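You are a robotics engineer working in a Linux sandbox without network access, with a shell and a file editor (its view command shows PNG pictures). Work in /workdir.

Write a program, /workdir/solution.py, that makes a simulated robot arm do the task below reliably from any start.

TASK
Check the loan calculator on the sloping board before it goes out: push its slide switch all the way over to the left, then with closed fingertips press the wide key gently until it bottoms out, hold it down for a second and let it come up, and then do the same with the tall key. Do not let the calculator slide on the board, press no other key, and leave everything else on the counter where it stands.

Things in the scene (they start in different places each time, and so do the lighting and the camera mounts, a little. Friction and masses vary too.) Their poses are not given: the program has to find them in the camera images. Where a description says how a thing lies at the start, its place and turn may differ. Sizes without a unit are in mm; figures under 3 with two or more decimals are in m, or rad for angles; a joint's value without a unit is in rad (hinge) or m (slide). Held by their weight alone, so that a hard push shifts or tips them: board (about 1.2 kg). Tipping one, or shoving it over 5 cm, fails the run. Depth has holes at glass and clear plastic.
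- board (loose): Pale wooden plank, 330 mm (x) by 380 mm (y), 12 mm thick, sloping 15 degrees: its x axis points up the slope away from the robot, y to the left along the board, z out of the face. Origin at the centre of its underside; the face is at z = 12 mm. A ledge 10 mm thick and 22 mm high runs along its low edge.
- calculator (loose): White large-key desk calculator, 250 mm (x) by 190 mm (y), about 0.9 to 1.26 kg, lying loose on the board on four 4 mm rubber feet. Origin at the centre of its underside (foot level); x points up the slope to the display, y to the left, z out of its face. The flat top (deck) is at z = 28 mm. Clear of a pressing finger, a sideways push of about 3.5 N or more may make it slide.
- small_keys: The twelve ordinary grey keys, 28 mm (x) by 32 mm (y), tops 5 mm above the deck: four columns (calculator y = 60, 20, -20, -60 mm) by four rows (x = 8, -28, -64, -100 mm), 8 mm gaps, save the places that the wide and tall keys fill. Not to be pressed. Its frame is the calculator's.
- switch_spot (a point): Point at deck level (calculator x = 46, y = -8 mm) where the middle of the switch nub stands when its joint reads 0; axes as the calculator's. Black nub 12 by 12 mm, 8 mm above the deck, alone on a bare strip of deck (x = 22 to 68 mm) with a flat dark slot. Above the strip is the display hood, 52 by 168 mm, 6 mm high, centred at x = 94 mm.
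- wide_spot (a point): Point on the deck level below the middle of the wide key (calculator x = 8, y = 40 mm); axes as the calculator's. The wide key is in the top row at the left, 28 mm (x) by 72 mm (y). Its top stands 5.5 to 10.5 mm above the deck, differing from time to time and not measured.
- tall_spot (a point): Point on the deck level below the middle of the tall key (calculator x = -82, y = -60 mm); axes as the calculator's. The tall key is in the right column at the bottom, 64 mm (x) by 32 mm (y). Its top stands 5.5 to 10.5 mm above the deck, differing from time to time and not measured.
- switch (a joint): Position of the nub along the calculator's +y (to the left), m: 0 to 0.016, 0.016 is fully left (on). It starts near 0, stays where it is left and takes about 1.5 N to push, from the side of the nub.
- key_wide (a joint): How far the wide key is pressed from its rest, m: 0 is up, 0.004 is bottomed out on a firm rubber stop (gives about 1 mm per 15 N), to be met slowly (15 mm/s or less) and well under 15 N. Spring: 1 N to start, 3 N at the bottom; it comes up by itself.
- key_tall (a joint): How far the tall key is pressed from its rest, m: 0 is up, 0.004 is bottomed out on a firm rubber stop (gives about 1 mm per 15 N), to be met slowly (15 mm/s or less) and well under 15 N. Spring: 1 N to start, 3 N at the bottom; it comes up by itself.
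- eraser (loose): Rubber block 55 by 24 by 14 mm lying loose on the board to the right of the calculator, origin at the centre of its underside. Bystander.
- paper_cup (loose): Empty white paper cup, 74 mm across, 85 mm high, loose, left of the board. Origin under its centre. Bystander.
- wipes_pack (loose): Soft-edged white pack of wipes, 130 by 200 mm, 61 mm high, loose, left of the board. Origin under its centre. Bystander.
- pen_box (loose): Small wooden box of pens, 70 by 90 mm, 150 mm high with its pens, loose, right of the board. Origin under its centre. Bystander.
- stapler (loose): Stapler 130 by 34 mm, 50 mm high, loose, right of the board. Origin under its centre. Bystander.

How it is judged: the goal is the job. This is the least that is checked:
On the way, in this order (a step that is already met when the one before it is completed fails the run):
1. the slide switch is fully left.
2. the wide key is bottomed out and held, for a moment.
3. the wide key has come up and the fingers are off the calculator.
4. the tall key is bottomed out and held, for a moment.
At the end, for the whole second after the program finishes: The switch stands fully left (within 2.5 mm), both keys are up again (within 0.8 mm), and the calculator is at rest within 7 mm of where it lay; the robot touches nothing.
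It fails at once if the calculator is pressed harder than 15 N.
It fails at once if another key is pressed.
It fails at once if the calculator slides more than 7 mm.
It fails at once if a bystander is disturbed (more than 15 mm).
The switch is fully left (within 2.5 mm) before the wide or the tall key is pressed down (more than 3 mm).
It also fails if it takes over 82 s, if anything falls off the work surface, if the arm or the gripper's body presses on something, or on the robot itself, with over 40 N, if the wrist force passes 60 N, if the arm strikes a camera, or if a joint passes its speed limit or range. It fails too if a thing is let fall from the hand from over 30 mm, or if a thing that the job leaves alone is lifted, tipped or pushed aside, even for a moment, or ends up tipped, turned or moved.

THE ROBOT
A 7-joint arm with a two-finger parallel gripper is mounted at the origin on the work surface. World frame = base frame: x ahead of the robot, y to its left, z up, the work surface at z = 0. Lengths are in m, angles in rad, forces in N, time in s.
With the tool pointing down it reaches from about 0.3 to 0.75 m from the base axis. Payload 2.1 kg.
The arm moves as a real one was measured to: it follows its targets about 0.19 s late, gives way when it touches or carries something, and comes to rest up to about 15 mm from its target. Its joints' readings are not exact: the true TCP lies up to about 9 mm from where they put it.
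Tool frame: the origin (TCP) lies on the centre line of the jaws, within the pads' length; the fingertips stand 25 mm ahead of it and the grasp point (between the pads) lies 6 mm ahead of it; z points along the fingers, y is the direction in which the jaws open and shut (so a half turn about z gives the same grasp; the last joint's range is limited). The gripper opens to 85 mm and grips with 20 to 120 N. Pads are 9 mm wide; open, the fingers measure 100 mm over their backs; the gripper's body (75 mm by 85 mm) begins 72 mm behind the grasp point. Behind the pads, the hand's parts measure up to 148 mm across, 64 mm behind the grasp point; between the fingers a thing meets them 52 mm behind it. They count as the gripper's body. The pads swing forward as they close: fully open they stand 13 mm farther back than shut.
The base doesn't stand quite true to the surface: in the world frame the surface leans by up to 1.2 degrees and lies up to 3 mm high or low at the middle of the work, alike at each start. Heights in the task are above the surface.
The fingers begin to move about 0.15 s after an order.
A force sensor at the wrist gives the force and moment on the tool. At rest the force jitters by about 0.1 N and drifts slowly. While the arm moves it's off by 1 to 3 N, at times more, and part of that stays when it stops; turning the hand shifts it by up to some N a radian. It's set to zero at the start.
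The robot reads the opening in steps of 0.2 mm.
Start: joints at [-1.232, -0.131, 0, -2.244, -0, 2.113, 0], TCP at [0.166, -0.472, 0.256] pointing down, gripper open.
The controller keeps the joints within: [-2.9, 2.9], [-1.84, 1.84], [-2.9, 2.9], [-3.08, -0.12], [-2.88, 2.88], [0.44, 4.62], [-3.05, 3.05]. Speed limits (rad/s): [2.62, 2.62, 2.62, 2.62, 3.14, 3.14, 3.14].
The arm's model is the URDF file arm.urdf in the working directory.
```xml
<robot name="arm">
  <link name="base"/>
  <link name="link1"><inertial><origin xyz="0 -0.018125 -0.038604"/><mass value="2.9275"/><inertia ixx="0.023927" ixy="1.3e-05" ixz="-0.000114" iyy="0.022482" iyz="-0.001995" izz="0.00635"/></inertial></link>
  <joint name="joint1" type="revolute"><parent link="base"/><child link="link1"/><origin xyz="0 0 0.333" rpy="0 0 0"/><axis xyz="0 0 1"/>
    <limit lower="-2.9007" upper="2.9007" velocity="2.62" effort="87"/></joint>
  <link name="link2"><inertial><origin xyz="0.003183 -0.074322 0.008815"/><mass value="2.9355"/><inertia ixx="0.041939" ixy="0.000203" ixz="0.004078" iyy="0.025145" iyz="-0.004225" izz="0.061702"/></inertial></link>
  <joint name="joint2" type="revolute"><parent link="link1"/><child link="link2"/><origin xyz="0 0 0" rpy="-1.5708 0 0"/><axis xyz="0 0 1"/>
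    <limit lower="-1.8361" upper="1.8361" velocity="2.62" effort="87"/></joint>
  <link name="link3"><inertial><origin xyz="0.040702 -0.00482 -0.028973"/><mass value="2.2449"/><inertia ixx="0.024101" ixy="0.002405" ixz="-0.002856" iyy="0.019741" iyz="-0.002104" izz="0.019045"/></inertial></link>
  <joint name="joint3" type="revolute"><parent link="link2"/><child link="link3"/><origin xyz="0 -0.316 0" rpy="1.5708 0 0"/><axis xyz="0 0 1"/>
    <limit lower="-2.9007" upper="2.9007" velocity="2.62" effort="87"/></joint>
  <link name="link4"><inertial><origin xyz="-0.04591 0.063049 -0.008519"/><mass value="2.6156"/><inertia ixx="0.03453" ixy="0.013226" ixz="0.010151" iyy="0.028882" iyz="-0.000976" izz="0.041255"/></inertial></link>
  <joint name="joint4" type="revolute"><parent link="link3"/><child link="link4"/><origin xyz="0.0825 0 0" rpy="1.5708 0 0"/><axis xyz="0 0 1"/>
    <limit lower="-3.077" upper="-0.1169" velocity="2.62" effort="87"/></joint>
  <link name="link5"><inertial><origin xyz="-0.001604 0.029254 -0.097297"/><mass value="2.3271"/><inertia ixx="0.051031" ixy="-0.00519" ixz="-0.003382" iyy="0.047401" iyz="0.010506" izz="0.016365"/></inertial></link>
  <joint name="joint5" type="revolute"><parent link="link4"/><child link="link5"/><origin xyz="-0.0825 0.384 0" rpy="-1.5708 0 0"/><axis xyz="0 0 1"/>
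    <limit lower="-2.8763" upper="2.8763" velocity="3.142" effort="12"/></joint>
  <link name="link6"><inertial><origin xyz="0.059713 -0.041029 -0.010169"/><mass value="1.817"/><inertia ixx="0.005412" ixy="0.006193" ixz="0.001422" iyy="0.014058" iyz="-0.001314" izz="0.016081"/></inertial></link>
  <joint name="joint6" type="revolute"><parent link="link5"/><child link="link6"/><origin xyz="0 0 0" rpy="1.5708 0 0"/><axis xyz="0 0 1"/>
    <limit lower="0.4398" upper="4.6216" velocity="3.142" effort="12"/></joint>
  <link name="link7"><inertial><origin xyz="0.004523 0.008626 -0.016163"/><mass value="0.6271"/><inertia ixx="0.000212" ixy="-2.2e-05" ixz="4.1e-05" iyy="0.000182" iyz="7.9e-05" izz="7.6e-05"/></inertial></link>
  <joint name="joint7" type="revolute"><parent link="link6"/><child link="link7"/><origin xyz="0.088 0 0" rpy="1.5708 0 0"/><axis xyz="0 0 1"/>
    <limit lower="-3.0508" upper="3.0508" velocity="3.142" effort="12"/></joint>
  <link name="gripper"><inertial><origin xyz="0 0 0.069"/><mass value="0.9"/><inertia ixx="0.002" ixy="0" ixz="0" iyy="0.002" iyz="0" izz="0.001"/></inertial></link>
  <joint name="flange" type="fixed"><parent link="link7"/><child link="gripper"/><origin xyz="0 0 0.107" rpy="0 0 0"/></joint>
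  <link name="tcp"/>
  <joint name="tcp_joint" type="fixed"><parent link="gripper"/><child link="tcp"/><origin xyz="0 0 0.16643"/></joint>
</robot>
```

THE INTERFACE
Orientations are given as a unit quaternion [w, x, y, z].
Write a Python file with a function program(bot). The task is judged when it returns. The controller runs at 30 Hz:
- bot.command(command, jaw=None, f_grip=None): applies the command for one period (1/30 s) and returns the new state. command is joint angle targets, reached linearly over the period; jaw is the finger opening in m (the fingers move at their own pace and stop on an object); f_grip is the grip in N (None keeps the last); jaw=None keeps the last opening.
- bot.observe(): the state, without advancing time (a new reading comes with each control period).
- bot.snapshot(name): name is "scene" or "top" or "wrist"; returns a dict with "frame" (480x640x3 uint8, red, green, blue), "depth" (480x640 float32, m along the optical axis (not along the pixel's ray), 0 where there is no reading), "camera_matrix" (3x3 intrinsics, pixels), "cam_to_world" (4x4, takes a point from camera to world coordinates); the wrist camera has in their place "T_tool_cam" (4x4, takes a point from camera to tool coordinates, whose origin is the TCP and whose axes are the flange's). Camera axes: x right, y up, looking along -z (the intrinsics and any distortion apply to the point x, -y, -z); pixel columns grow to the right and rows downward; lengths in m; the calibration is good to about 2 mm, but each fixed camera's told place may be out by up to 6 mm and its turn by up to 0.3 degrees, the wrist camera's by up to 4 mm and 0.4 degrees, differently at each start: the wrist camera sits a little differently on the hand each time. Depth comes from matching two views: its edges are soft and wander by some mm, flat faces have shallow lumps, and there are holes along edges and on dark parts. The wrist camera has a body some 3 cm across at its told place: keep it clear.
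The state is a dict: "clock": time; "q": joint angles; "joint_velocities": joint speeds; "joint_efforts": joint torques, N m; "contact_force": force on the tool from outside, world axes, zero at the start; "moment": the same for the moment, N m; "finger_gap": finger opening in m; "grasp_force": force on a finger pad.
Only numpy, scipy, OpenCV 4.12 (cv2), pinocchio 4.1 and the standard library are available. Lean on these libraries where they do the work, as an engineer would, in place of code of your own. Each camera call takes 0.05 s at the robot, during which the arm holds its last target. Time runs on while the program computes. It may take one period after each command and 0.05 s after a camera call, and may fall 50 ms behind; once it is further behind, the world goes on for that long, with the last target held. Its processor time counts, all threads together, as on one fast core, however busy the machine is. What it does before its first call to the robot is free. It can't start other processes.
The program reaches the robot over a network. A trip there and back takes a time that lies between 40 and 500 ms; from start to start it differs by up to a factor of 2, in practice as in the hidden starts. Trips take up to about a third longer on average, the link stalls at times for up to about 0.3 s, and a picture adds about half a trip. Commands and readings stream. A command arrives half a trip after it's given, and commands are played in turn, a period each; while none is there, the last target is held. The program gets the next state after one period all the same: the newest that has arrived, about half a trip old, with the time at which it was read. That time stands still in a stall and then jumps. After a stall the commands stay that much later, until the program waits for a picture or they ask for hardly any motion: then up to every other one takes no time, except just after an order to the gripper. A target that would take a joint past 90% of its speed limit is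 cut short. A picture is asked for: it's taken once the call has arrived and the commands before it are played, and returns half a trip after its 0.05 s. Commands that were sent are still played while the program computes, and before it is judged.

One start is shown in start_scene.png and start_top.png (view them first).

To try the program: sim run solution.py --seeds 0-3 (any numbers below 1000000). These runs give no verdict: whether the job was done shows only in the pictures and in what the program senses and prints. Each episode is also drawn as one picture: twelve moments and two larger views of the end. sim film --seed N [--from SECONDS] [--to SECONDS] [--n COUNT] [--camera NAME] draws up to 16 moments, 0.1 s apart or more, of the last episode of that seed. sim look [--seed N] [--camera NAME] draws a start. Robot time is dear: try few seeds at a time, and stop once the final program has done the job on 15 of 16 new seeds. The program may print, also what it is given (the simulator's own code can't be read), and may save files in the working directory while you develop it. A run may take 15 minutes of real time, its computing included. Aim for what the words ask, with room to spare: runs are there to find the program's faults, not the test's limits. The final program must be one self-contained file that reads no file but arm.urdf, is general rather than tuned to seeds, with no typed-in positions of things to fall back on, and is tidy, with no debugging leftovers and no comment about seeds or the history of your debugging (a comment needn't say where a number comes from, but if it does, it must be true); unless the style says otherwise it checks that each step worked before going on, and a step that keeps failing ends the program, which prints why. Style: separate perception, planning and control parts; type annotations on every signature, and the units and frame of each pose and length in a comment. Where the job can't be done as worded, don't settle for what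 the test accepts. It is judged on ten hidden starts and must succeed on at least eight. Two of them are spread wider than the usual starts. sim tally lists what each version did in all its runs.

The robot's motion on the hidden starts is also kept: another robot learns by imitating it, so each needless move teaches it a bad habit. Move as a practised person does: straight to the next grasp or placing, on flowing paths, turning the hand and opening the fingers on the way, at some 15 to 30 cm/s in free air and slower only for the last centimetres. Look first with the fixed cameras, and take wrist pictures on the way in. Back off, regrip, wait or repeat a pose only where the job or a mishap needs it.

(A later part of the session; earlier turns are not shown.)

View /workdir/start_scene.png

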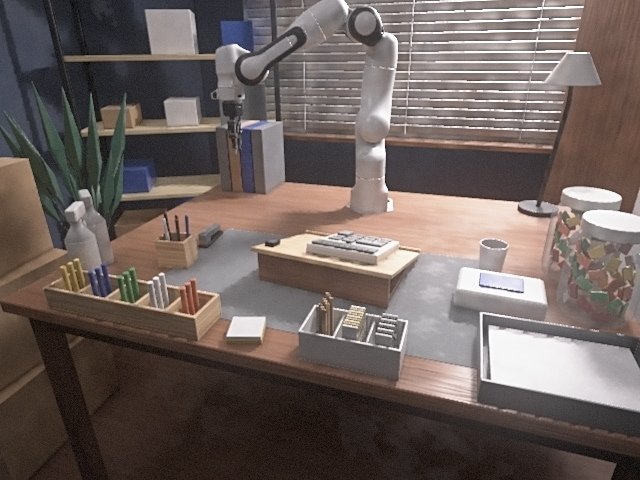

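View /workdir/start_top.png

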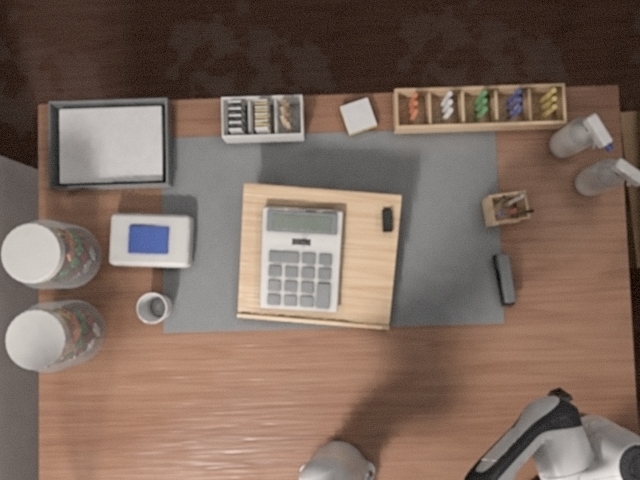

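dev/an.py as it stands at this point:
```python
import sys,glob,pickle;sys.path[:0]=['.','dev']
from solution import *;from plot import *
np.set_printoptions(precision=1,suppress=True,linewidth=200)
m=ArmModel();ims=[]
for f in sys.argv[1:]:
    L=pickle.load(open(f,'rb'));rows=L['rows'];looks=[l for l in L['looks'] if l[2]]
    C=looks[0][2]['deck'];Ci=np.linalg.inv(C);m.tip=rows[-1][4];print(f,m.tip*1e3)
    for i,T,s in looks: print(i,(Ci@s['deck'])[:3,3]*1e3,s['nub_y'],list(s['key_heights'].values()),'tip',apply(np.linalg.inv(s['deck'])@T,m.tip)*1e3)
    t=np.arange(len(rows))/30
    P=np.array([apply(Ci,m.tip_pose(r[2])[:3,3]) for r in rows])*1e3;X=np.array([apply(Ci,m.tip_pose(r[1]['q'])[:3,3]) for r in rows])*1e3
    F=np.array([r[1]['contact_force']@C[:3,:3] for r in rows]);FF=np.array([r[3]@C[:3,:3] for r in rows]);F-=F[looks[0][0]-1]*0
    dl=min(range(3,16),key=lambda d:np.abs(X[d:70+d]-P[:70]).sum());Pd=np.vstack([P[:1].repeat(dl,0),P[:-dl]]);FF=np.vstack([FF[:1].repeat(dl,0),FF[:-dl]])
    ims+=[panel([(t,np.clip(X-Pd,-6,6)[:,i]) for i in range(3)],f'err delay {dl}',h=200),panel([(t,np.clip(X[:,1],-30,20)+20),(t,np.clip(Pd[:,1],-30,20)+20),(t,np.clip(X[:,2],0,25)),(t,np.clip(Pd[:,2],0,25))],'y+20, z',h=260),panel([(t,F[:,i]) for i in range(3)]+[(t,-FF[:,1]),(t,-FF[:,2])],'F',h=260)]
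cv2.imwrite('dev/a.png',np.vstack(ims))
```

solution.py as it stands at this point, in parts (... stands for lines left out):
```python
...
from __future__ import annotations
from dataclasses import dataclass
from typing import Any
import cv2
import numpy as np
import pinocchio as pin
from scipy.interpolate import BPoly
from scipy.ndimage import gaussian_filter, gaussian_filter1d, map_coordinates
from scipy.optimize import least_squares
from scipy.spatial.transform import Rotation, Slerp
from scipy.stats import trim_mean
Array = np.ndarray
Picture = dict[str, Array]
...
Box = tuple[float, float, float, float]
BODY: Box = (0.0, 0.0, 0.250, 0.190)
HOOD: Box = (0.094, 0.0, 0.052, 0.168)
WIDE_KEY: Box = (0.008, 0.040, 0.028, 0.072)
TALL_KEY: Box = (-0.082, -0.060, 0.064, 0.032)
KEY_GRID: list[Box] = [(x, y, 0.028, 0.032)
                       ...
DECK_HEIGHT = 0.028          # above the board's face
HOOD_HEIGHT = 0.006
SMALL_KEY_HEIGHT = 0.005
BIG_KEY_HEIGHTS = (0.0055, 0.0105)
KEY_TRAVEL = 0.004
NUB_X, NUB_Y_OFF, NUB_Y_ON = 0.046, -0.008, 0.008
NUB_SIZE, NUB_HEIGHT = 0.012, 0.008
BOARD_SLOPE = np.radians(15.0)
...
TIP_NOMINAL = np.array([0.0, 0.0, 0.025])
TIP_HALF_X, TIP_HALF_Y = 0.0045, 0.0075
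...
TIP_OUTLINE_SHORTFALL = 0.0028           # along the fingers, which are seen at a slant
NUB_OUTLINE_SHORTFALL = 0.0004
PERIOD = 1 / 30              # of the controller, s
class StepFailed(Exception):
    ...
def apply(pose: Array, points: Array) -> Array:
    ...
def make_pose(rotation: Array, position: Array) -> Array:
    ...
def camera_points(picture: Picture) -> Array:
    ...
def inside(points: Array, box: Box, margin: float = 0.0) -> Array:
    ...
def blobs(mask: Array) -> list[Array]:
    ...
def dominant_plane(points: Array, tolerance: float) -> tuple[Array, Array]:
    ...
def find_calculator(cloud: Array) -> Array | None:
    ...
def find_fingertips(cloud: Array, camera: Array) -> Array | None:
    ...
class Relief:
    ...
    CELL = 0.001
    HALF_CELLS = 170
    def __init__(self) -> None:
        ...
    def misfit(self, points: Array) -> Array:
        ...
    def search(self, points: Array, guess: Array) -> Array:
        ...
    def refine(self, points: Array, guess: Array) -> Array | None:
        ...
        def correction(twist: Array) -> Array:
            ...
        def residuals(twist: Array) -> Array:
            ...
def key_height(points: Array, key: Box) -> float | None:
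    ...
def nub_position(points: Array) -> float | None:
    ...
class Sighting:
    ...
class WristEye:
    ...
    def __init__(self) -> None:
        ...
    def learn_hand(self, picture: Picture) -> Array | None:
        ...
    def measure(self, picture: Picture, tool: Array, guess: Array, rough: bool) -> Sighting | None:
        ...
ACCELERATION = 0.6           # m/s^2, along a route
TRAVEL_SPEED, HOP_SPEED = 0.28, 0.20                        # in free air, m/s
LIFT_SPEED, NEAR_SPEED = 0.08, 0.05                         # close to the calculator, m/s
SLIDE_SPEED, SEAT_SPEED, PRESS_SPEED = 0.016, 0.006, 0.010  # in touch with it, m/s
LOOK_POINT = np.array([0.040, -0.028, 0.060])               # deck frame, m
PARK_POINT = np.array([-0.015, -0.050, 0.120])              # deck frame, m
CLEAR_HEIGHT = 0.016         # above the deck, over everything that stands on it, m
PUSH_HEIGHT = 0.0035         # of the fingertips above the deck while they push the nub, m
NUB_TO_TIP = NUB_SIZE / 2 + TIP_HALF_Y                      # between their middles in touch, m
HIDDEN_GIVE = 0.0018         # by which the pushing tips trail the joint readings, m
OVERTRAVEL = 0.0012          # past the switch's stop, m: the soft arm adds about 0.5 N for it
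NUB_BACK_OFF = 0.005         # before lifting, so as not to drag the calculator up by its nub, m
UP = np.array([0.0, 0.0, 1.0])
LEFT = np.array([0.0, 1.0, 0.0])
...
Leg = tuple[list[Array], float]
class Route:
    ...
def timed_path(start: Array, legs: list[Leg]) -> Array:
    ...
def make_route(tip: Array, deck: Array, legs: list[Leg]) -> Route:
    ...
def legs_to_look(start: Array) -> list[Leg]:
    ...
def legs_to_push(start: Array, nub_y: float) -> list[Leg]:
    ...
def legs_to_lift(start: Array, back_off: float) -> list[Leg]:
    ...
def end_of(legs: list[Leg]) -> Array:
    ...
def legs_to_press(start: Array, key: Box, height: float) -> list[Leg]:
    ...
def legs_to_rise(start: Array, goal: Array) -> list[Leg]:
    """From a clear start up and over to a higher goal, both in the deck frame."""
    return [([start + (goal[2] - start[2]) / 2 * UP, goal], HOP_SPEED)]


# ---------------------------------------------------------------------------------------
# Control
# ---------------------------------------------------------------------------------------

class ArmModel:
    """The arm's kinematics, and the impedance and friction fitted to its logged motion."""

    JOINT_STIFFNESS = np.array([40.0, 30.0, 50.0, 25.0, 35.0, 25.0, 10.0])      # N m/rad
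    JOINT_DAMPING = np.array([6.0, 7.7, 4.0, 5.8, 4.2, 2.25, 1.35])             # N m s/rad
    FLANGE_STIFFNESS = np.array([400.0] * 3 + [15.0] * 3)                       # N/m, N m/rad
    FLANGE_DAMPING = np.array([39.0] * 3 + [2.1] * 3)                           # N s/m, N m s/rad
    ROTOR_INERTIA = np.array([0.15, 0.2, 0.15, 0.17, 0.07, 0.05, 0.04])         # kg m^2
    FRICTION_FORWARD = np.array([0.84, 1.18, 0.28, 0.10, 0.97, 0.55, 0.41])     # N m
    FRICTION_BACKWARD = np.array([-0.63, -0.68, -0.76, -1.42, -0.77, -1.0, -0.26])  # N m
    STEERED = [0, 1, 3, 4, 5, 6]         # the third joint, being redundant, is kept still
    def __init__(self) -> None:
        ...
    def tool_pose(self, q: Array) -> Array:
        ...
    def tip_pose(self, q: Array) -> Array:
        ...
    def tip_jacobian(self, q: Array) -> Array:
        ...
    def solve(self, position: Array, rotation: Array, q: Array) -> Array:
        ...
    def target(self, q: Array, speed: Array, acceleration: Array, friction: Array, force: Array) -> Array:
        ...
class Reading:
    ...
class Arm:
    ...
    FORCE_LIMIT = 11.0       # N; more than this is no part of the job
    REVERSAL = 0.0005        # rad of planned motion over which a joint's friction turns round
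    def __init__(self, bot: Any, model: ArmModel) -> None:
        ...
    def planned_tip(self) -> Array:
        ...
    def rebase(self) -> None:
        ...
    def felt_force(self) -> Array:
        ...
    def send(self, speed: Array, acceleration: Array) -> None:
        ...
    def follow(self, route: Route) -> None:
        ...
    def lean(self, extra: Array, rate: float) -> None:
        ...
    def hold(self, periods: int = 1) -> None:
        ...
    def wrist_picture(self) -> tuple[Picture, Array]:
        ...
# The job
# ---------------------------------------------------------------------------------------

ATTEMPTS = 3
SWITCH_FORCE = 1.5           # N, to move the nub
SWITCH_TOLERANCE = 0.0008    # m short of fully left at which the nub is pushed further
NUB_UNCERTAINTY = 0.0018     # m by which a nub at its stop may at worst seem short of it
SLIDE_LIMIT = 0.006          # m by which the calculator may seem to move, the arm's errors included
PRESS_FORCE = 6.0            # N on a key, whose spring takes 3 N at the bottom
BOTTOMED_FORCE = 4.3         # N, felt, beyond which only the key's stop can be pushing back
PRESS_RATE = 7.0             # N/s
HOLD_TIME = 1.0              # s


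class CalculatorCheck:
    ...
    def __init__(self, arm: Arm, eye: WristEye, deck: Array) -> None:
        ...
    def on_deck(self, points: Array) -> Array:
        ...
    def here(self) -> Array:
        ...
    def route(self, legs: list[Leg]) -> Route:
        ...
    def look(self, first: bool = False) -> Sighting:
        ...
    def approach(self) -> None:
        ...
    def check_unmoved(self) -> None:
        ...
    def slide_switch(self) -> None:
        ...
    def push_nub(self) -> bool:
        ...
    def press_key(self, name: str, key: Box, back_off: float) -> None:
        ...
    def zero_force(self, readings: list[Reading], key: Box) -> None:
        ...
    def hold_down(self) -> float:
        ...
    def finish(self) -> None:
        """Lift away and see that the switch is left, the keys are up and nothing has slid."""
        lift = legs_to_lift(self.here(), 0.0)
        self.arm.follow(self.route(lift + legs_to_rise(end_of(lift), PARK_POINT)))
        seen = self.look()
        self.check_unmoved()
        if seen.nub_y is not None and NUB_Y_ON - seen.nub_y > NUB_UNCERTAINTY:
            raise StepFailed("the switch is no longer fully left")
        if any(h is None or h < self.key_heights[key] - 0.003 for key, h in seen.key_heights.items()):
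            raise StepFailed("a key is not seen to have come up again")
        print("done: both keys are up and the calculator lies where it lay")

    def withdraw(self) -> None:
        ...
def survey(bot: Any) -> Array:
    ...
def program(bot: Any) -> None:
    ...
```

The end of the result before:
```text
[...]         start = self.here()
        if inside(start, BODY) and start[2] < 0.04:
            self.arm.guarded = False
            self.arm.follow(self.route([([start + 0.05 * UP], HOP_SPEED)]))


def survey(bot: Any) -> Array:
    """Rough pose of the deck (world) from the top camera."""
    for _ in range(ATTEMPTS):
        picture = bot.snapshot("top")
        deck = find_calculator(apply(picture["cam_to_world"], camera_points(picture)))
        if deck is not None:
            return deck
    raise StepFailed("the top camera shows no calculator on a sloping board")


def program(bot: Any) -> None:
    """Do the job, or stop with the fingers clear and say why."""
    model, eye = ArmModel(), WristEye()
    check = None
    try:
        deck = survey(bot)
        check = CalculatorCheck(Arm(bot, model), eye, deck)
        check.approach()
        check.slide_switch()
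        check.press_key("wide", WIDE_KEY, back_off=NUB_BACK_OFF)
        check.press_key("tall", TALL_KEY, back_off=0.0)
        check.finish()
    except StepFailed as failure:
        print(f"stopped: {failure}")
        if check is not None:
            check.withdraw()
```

```bash
cd /workdir; sed -i 's/the impedance and friction fitted to its logged motion/its impedance and friction as estimated from logged motion/' solution.py
cat solution.py dev/wrap.py > dev/fault.py; cat >> dev/fault.py <<'E'
_lp=legs_to_push; _n=[0]
def legs_to_push(start,nub_y):
    global PUSH_HEIGHT,HIDDEN_GIVE
    PUSH_HEIGHT=0.011 if _n[0]==0 else 0.0035; HIDDEN_GIVE=-0.001; _n[0]+=1
    return _lp(start,nub_y)
KEY_TRAVEL_=KEY_TRAVEL
_pp=legs_to_press
def legs_to_press(start,key,height): return _pp(start,key,height+0.004)
E
rm dev/log/*; sim run dev/fault.py --seeds 9; python dev/an.py dev/log/*
```

View /workdir/dev/a.png

```text
seed 9: ran (26.65 s, 0.82 s of it while the program computed)
  peaks (forces smoothed over 0.04 s; joint_speed as a share of its limit): {'wrist_N': 5.41, 'joint_speed': 0.24}
  printed:
    switch fully left, seen at 16.1 mm
    wide key held down with 5.0 N, 4.1 mm deep
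    tall key held down with 5.1 N, 5.5 mm deep
    done: both keys are up and the calculator lies where it lay
    dev/log/1799219641.865.pkl
seed 9 drawn, picture: /workdir/pics/film_14_9.png
1 run
dev/log/1799219641.865.pkl [-0.5 -0.8 22.4]
82 [-0.  0.  0.] -0.00542383563789531 [0.010127095031669829, 0.008779697922480074] tip [ 48.2 -24.3  53.8]
158 [0.9 1.3 0.1] None [0.01023200410058074, 0.008617749839931093] tip [45.4 -6.7 10.6]
188 [-0.   0.2 -0. ] -0.005195918418384531 [0.010198140656879191, 0.008746184479289976] tip [ 41.2 -27.2  60.2]
266 [0.9 1.7 0. ] 0.007127805897719854 [0.010246813546128775, 0.00865568769467382] tip [45.9 -6.8  2.6]
284 [0.9 1.7 0. ] 0.008063515806342212 [0.010221032353633964, 0.008608326017292008] tip [45.9 -6.   2.6]
677 [-1.9 -0.5 -0.4] 0.006687631306130905 [0.010254444295015246, 0.008743909090073259] tip [-12.  -47.8 119.7]
```

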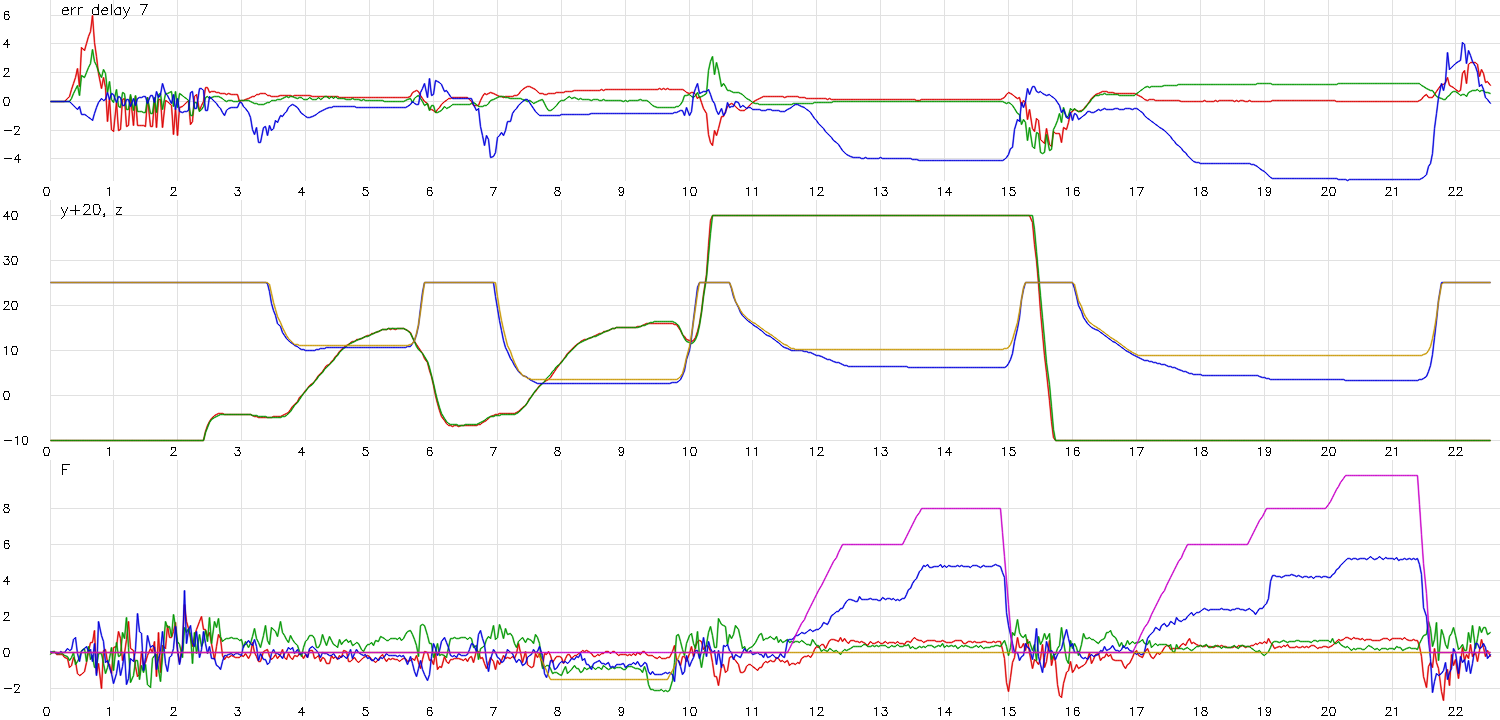

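```bash
cd /workdir; cat > dev/nub.py <<'E'
import sys,glob,pickle;sys.path[:0]=['.','dev']
from solution import *
L=pickle.load(open(sys.argv[1],'rb'));sn=[s for s in L['snaps'] if s[0]=='wrist'];ims=[]
for i in (0,-2,-1):
    d=sn[i][2];tool=L['looks'][i][1];C=L['looks'][i][2]['deck']
    T=np.linalg.inv(tool@d['T_tool_cam'])@C
    g=np.stack(np.meshgrid(np.arange(.012,.062,.0001),np.arange(-.03,.03,.0001),[.008],indexing='ij'),-1)[:,:,0]
    p=apply(T,g)*(1,-1,-1)@d['camera_matrix'].T;uv=(p[...,:2]/p[...,2:]).astype(np.float32)
    a=cv2.remap((255*(d['frame'][...,::-1]/255.)**.6).astype(np.uint8),uv,None,cv2.INTER_CUBIC)
    h=apply(np.linalg.inv(T),camera_points(d))[...,2].astype(np.float32);b=cv2.applyColorMap((np.clip(np.nan_to_num(cv2.remap(h,uv,None,0),nan=-1)/.012+.15,0,1)*255).astype(np.uint8),cv2.COLORMAP_TURBO)
    im=np.vstack([a,b])
    for y in (2,14): im[::6,300+y*10]=(0,0,255)
    ims.append(im)
cv2.imwrite('dev/b.png',np.hstack(ims))
E
python dev/nub.py dev/log/*
```

View /workdir/dev/b.png

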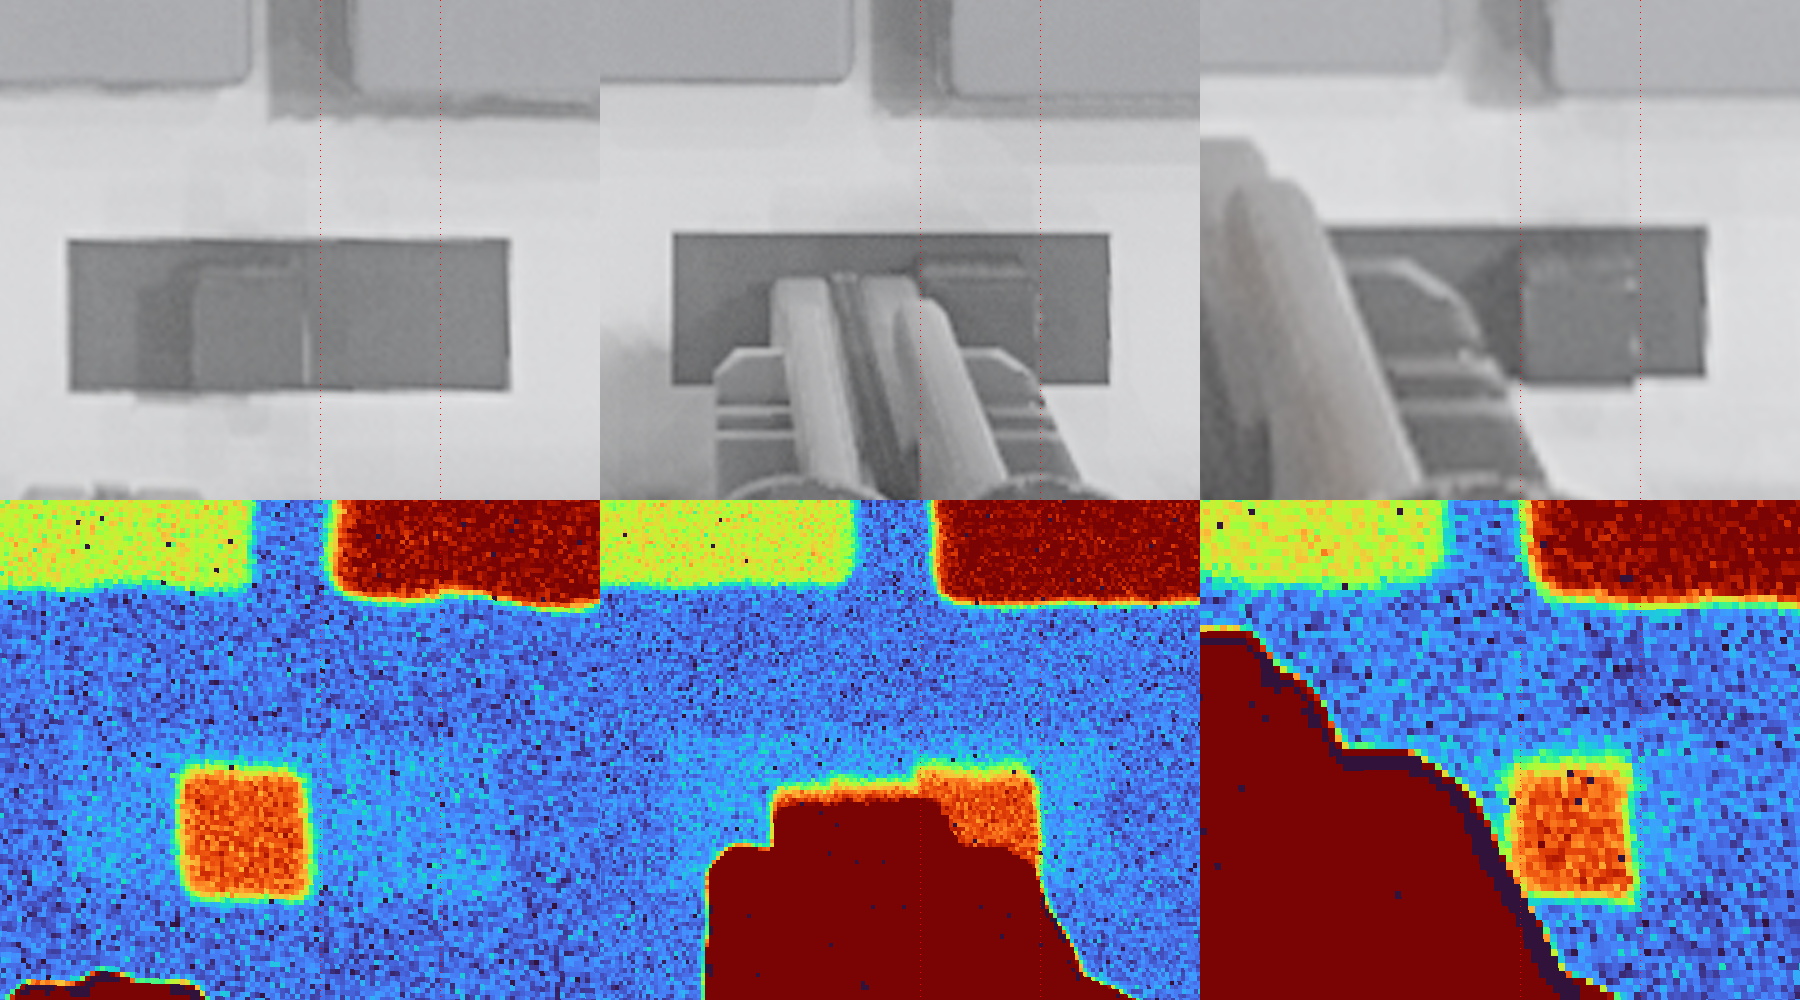

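```bash
cd /workdir; python - <<'E'
s=open('solution.py').read()
s=s.replace("seen.nub_y > NUB_UNCERTAINTY:","seen.nub_y > FAR_NUB_UNCERTAINTY:")
s=s.replace("SLIDE_LIMIT = 0.006 ","FAR_NUB_UNCERTAINTY = 0.0025  # m, the same from the park point, where depth is coarser\nSLIDE_LIMIT = 0.006 ",1)
open('solution.py','w').write(s)
E
sim run solution.py --seeds 1000-1003; sim run solution.py --seeds 1004-1007
```

```text
seed 1000: ran (18.0 s, 0.39 s of it while the program computed)
  peaks (forces smoothed over 0.04 s; joint_speed as a share of its limit): {'wrist_N': 6.27, 'joint_speed': 0.25}
  printed:
    switch fully left, seen at 16.4 mm
    wide key held down with 6.4 N, 4.1 mm deep
    tall key held down with 5.7 N, 4.8 mm deep
    done: both keys are up and the calculator lies where it lay
seed 1001: ran (17.92 s, 0.46 s of it while the program computed)
  peaks (forces smoothed over 0.04 s; joint_speed as a share of its limit): {'wrist_N': 5.76, 'joint_speed': 0.25}
  printed:
    switch fully left, seen at 16.1 mm
    wide key held down with 6.2 N, 5.0 mm deep
    tall key held down with 5.8 N, 4.9 mm deep
    done: both keys are up and the calculator lies where it lay
seed 1002: ran (18.43 s, 0.46 s of it while the program computed)
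  peaks (forces smoothed over 0.04 s; joint_speed as a share of its limit): {'wrist_N': 7.97, 'joint_speed': 0.25}
  printed:
    switch fully left, seen at 16.0 mm
    wide key held down with 7.0 N, 3.5 mm deep
    tall key held down with 8.3 N, 3.0 mm deep
    done: both keys are up and the calculator lies where it lay
seed 1003: ran (18.4 s, 0.43 s of it while the program computed)
  peaks (forces smoothed over 0.04 s; joint_speed as a share of its limit): {'wrist_N': 7.23, 'joint_speed': 0.24}
  printed:
    switch fully left, seen at 16.0 mm
    wide key held down with 7.0 N, 2.6 mm deep
    tall key held down with 6.8 N, 3.1 mm deep
    done: both keys are up and the calculator lies where it lay
seed 1000 drawn, picture: /workdir/pics/film_18_1000.png
seed 1001 drawn, picture: /workdir/pics/film_18_1001.png
seed 1002 drawn, picture: /workdir/pics/film_18_1002.png
seed 1003 drawn, picture: /workdir/pics/film_18_1003.png
4 run
seed 1004: ran (18.21 s, 0.36 s of it while the program computed)
  peaks (forces smoothed over 0.04 s; joint_speed as a share of its limit): {'wrist_N': 6.12, 'joint_speed': 0.23}
  printed:
    switch fully left, seen at 15.8 mm
    wide key held down with 6.5 N, 4.4 mm deep
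    tall key held down with 6.3 N, 4.4 mm deep
    done: both keys are up and the calculator lies where it lay
seed 1005: ran (18.8 s, 0.35 s of it while the program computed)
  peaks (forces smoothed over 0.04 s; joint_speed as a share of its limit): {'wrist_N': 5.47, 'joint_speed': 0.24}
  printed:
    switch fully left, seen at 15.6 mm
    wide key held down with 5.7 N, 4.7 mm deep
    tall key held down with 5.9 N, 5.0 mm deep
    done: both keys are up and the calculator lies where it lay
seed 1006: ran (18.83 s, 0.36 s of it while the program computed)
  peaks (forces smoothed over 0.04 s; joint_speed as a share of its limit): {'wrist_N': 6.27, 'joint_speed': 0.24}
  printed:
    switch fully left, seen at 16.1 mm
    wide key held down with 6.1 N, 4.0 mm deep
    tall key held down with 6.4 N, 3.9 mm deep
    done: both keys are up and the calculator lies where it lay
seed 1007: ran (18.76 s, 0.33 s of it while the program computed)
  peaks (forces smoothed over 0.04 s; joint_speed as a share of its limit): {'wrist_N': 6.88, 'joint_speed': 0.27}
  printed:
    switch fully left, seen at 16.1 mm
    wide key held down with 5.8 N, 4.6 mm deep
    tall key held down with 7.4 N, 3.8 mm deep
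    done: both keys are up and the calculator lies where it lay
seed 1004 drawn, picture: /workdir/pics/film_22_1004.png
seed 1005 drawn, picture: /workdir/pics/film_22_1005.png
seed 1006 drawn, picture: /workdir/pics/film_22_1006.png
seed 1007 drawn, picture: /workdir/pics/film_22_1007.png
4 run
```

```bash
cd /workdir; sim run solution.py --seeds 1008-1011; sim run solution.py --seeds 1012-1015; sim tally
python - <<'E'
import cv2,glob,numpy as np
ims=[]
for s in range(1000,1016):
    im=cv2.imread(glob.glob(f'/workdir/pics/film_*_{s}.png')[0])[675:];im=cv2.resize(im,(960,360),interpolation=cv2.INTER_AREA);cv2.putText(im,str(s),(10,40),0,.8,(0,0,255),2);ims.append(im)
for k in (0,1): cv2.imwrite(f'/workdir/dev/end{k}.png',np.vstack([np.hstack(ims[8*k+i:8*k+i+2]) for i in range(0,8,2)]))
E
```

View /workdir/dev/end0.png

View /workdir/dev/end1.png

```text
seed 1008: ran (18.66 s, 0.37 s of it while the program computed)
  peaks (forces smoothed over 0.04 s; joint_speed as a share of its limit): {'wrist_N': 5.56, 'joint_speed': 0.24}
  printed:
    switch fully left, seen at 16.0 mm
    wide key held down with 6.0 N, 4.7 mm deep
    tall key held down with 6.1 N, 4.7 mm deep
    done: both keys are up and the calculator lies where it lay
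seed 1009: ran (18.14 s, 0.28 s of it while the program computed)
  peaks (forces smoothed over 0.04 s; joint_speed as a share of its limit): {'wrist_N': 6.07, 'joint_speed': 0.23}
  printed:
    switch fully left, seen at 16.1 mm
    wide key held down with 6.2 N, 3.8 mm deep
    tall key held down with 6.0 N, 4.2 mm deep
    done: both keys are up and the calculator lies where it lay
seed 1010: ran (18.8 s, 0.29 s of it while the program computed)
  peaks (forces smoothed over 0.04 s; joint_speed as a share of its limit): {'wrist_N': 5.52, 'joint_speed': 0.24}
  printed:
    switch fully left, seen at 16.3 mm
    wide key held down with 5.7 N, 5.1 mm deep
    tall key held down with 4.8 N, 6.4 mm deep
    done: both keys are up and the calculator lies where it lay
seed 1011: ran (17.81 s, 0.34 s of it while the program computed)
  peaks (forces smoothed over 0.04 s; joint_speed as a share of its limit): {'wrist_N': 6.11, 'joint_speed': 0.26}
  printed:
    switch fully left, seen at 16.3 mm
    wide key held down with 5.8 N, 4.6 mm deep
    tall key held down with 6.1 N, 4.5 mm deep
    done: both keys are up and the calculator lies where it lay
seed 1008 drawn, picture: /workdir/pics/film_26_1008.png
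seed 1009 drawn, picture: /workdir/pics/film_26_1009.png
seed 1010 drawn, picture: /workdir/pics/film_26_1010.png
seed 1011 drawn, picture: /workdir/pics/film_26_1011.png
4 run
seed 1012: ran (18.32 s, 0.34 s of it while the program computed)
  peaks (forces smoothed over 0.04 s; joint_speed as a share of its limit): {'wrist_N': 6.14, 'joint_speed': 0.24}
  printed:
    switch fully left, seen at 16.0 mm
    wide key held down with 6.1 N, 4.3 mm deep
    tall key held down with 5.8 N, 5.0 mm deep
    done: both keys are up and the calculator lies where it lay
seed 1013: ran (18.19 s, 0.33 s of it while the program computed)
  peaks (forces smoothed over 0.04 s; joint_speed as a share of its limit): {'wrist_N': 7.06, 'joint_speed': 0.25}
  printed:
    switch fully left, seen at 15.9 mm
    wide key held down with 5.8 N, 4.6 mm deep
    tall key held down with 7.4 N, 4.0 mm deep
    done: both keys are up and the calculator lies where it lay
seed 1014: ran (18.29 s, 0.43 s of it while the program computed)
  peaks (forces smoothed over 0.04 s; joint_speed as a share of its limit): {'wrist_N': 6.91, 'joint_speed': 0.24}
  printed:
    switch fully left, seen at 16.2 mm
    wide key held down with 7.1 N, 3.2 mm deep
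    tall key held down with 5.7 N, 4.6 mm deep
    done: both keys are up and the calculator lies where it lay
seed 1015: ran (18.57 s, 0.33 s of it while the program computed)
  peaks (forces smoothed over 0.04 s; joint_speed as a share of its limit): {'wrist_N': 6.4, 'joint_speed': 0.26}
  printed:
    switch fully left, seen at 15.6 mm
    wide key held down with 6.5 N, 3.4 mm deep
    tall key held down with 6.5 N, 3.6 mm deep
    done: both keys are up and the calculator lies where it lay
seed 1012 drawn, picture: /workdir/pics/film_30_1012.png
seed 1013 drawn, picture: /workdir/pics/film_30_1013.png
seed 1014 drawn, picture: /workdir/pics/film_30_1014.png
seed 1015 drawn, picture: /workdir/pics/film_30_1015.png
4 run
version 1, dev/grab.py: 3 runs, on seeds 0-2; peak wrist force 0 N, highest fall 0 mm, largest shift of a thing to be left alone 0 mm
version 2, dev/p1.py: 2 runs, on seeds 1-2; peak wrist force 1 N, highest fall 0 mm, largest shift of a thing to be left alone 0 mm
version 3, dev/logged.py: 2 runs, on seeds 1,3; peak wrist force 2 N, highest fall 0 mm, largest shift of a thing to be left alone 0 mm
version 4, dev/logged.py: 2 runs, on seeds 3-4; peak wrist force 8 N, highest fall 0 mm, largest shift of a thing to be left alone 0 mm
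version 5, dev/logged.py: 4 runs, on seeds 5-8; peak wrist force 7 N, highest fall 0 mm, largest shift of a thing to be left alone 0 mm
version 6, dev/fault.py: 1 runs, on seeds 9; peak wrist force 5 N, highest fall 0 mm, largest shift of a thing to be left alone 0 mm
version 7, solution.py as it stands: 16 runs, on seeds 1000-1015; peak wrist force 8 N, highest fall 0 mm, largest shift of a thing to be left alone 0 mm
```

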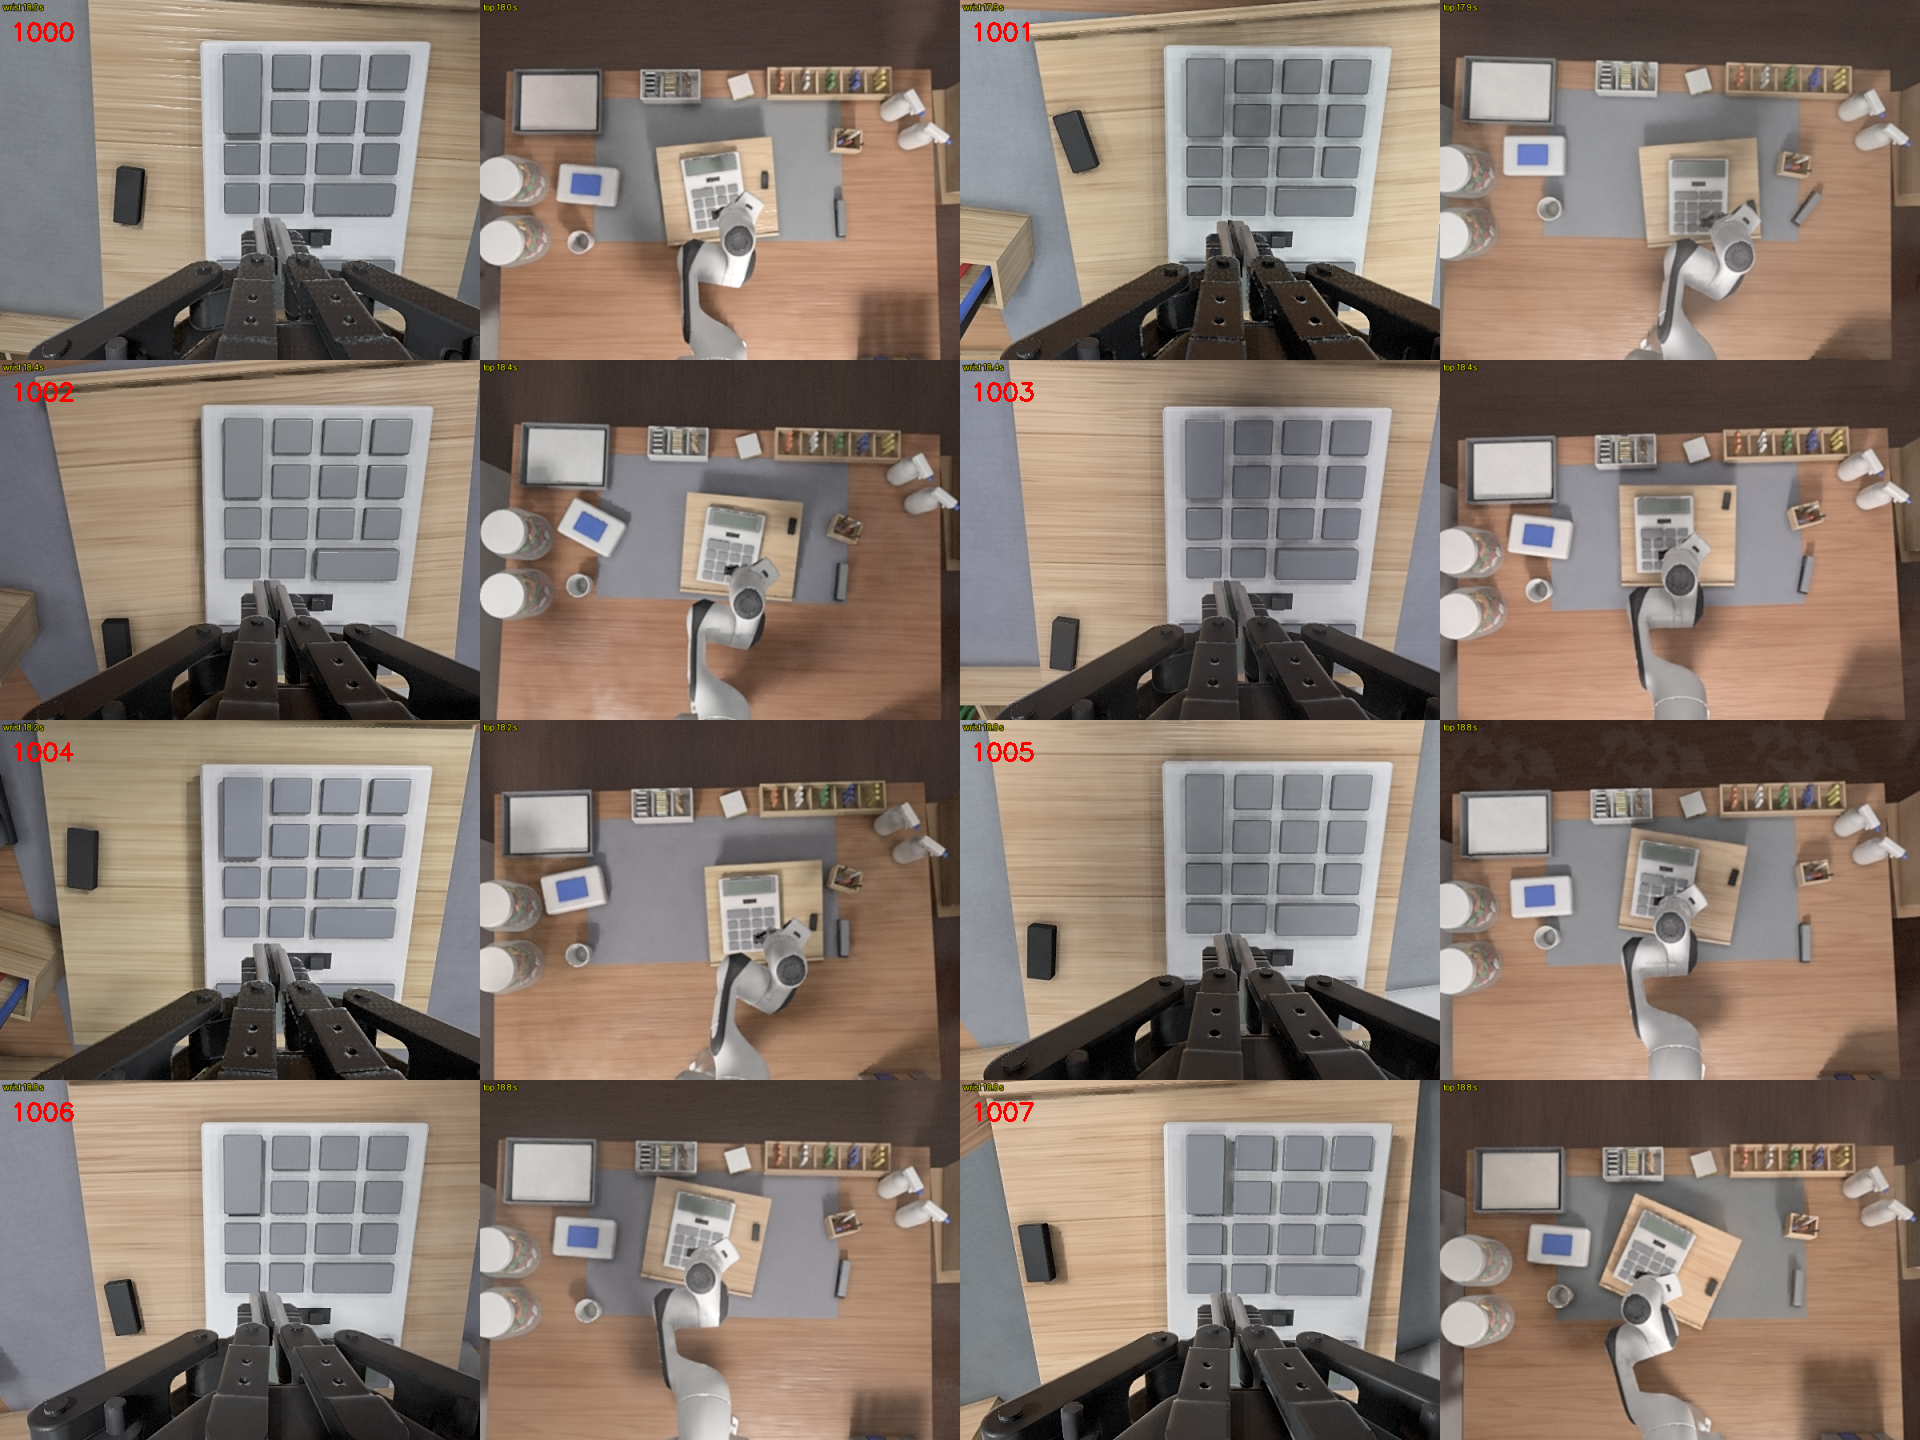

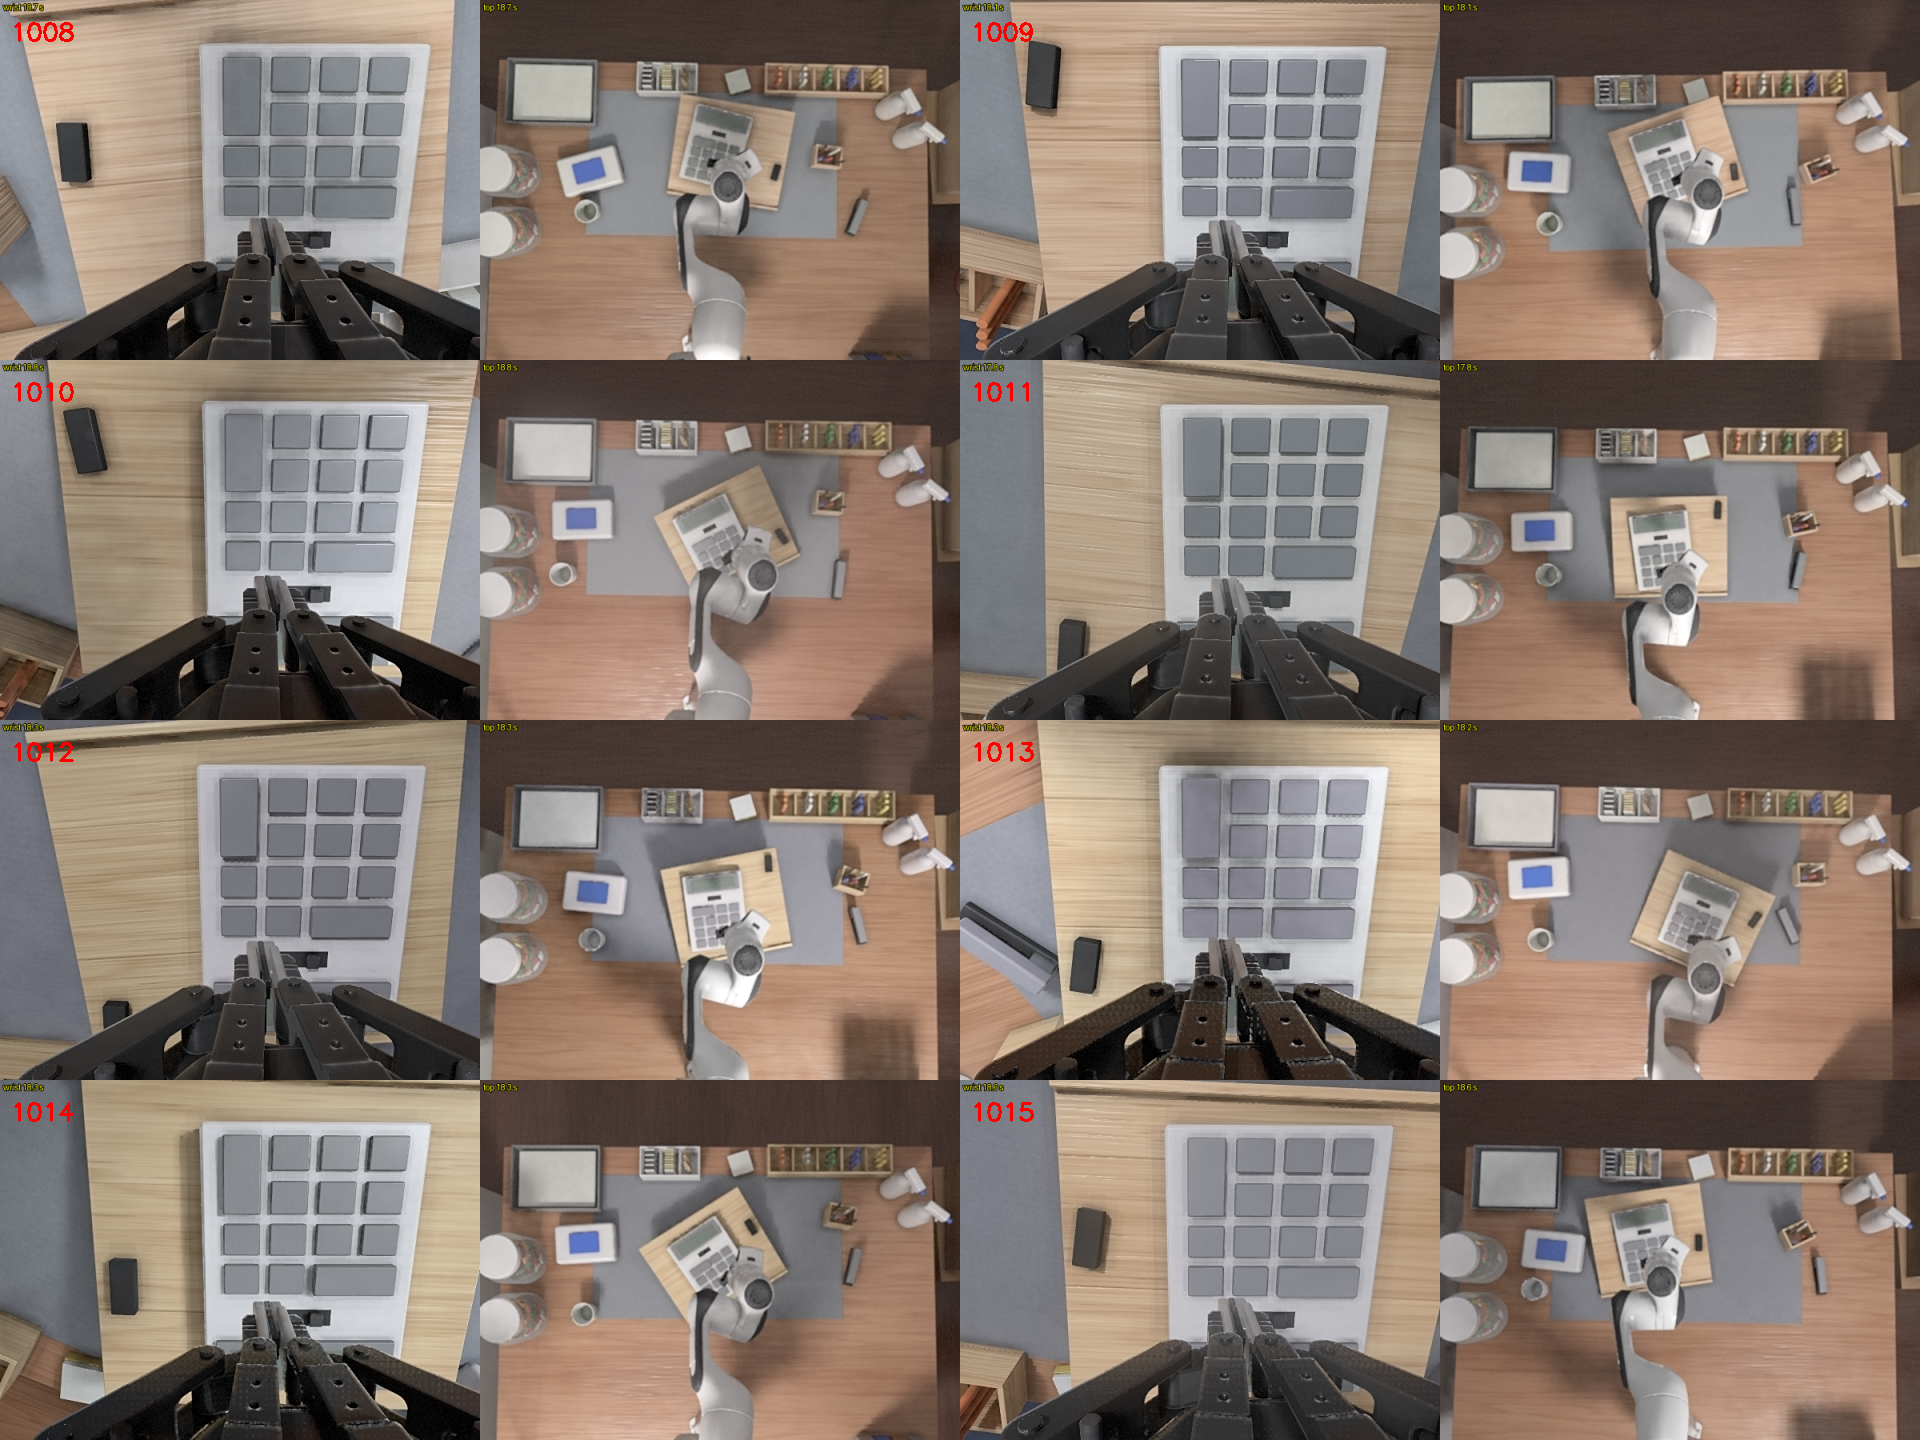

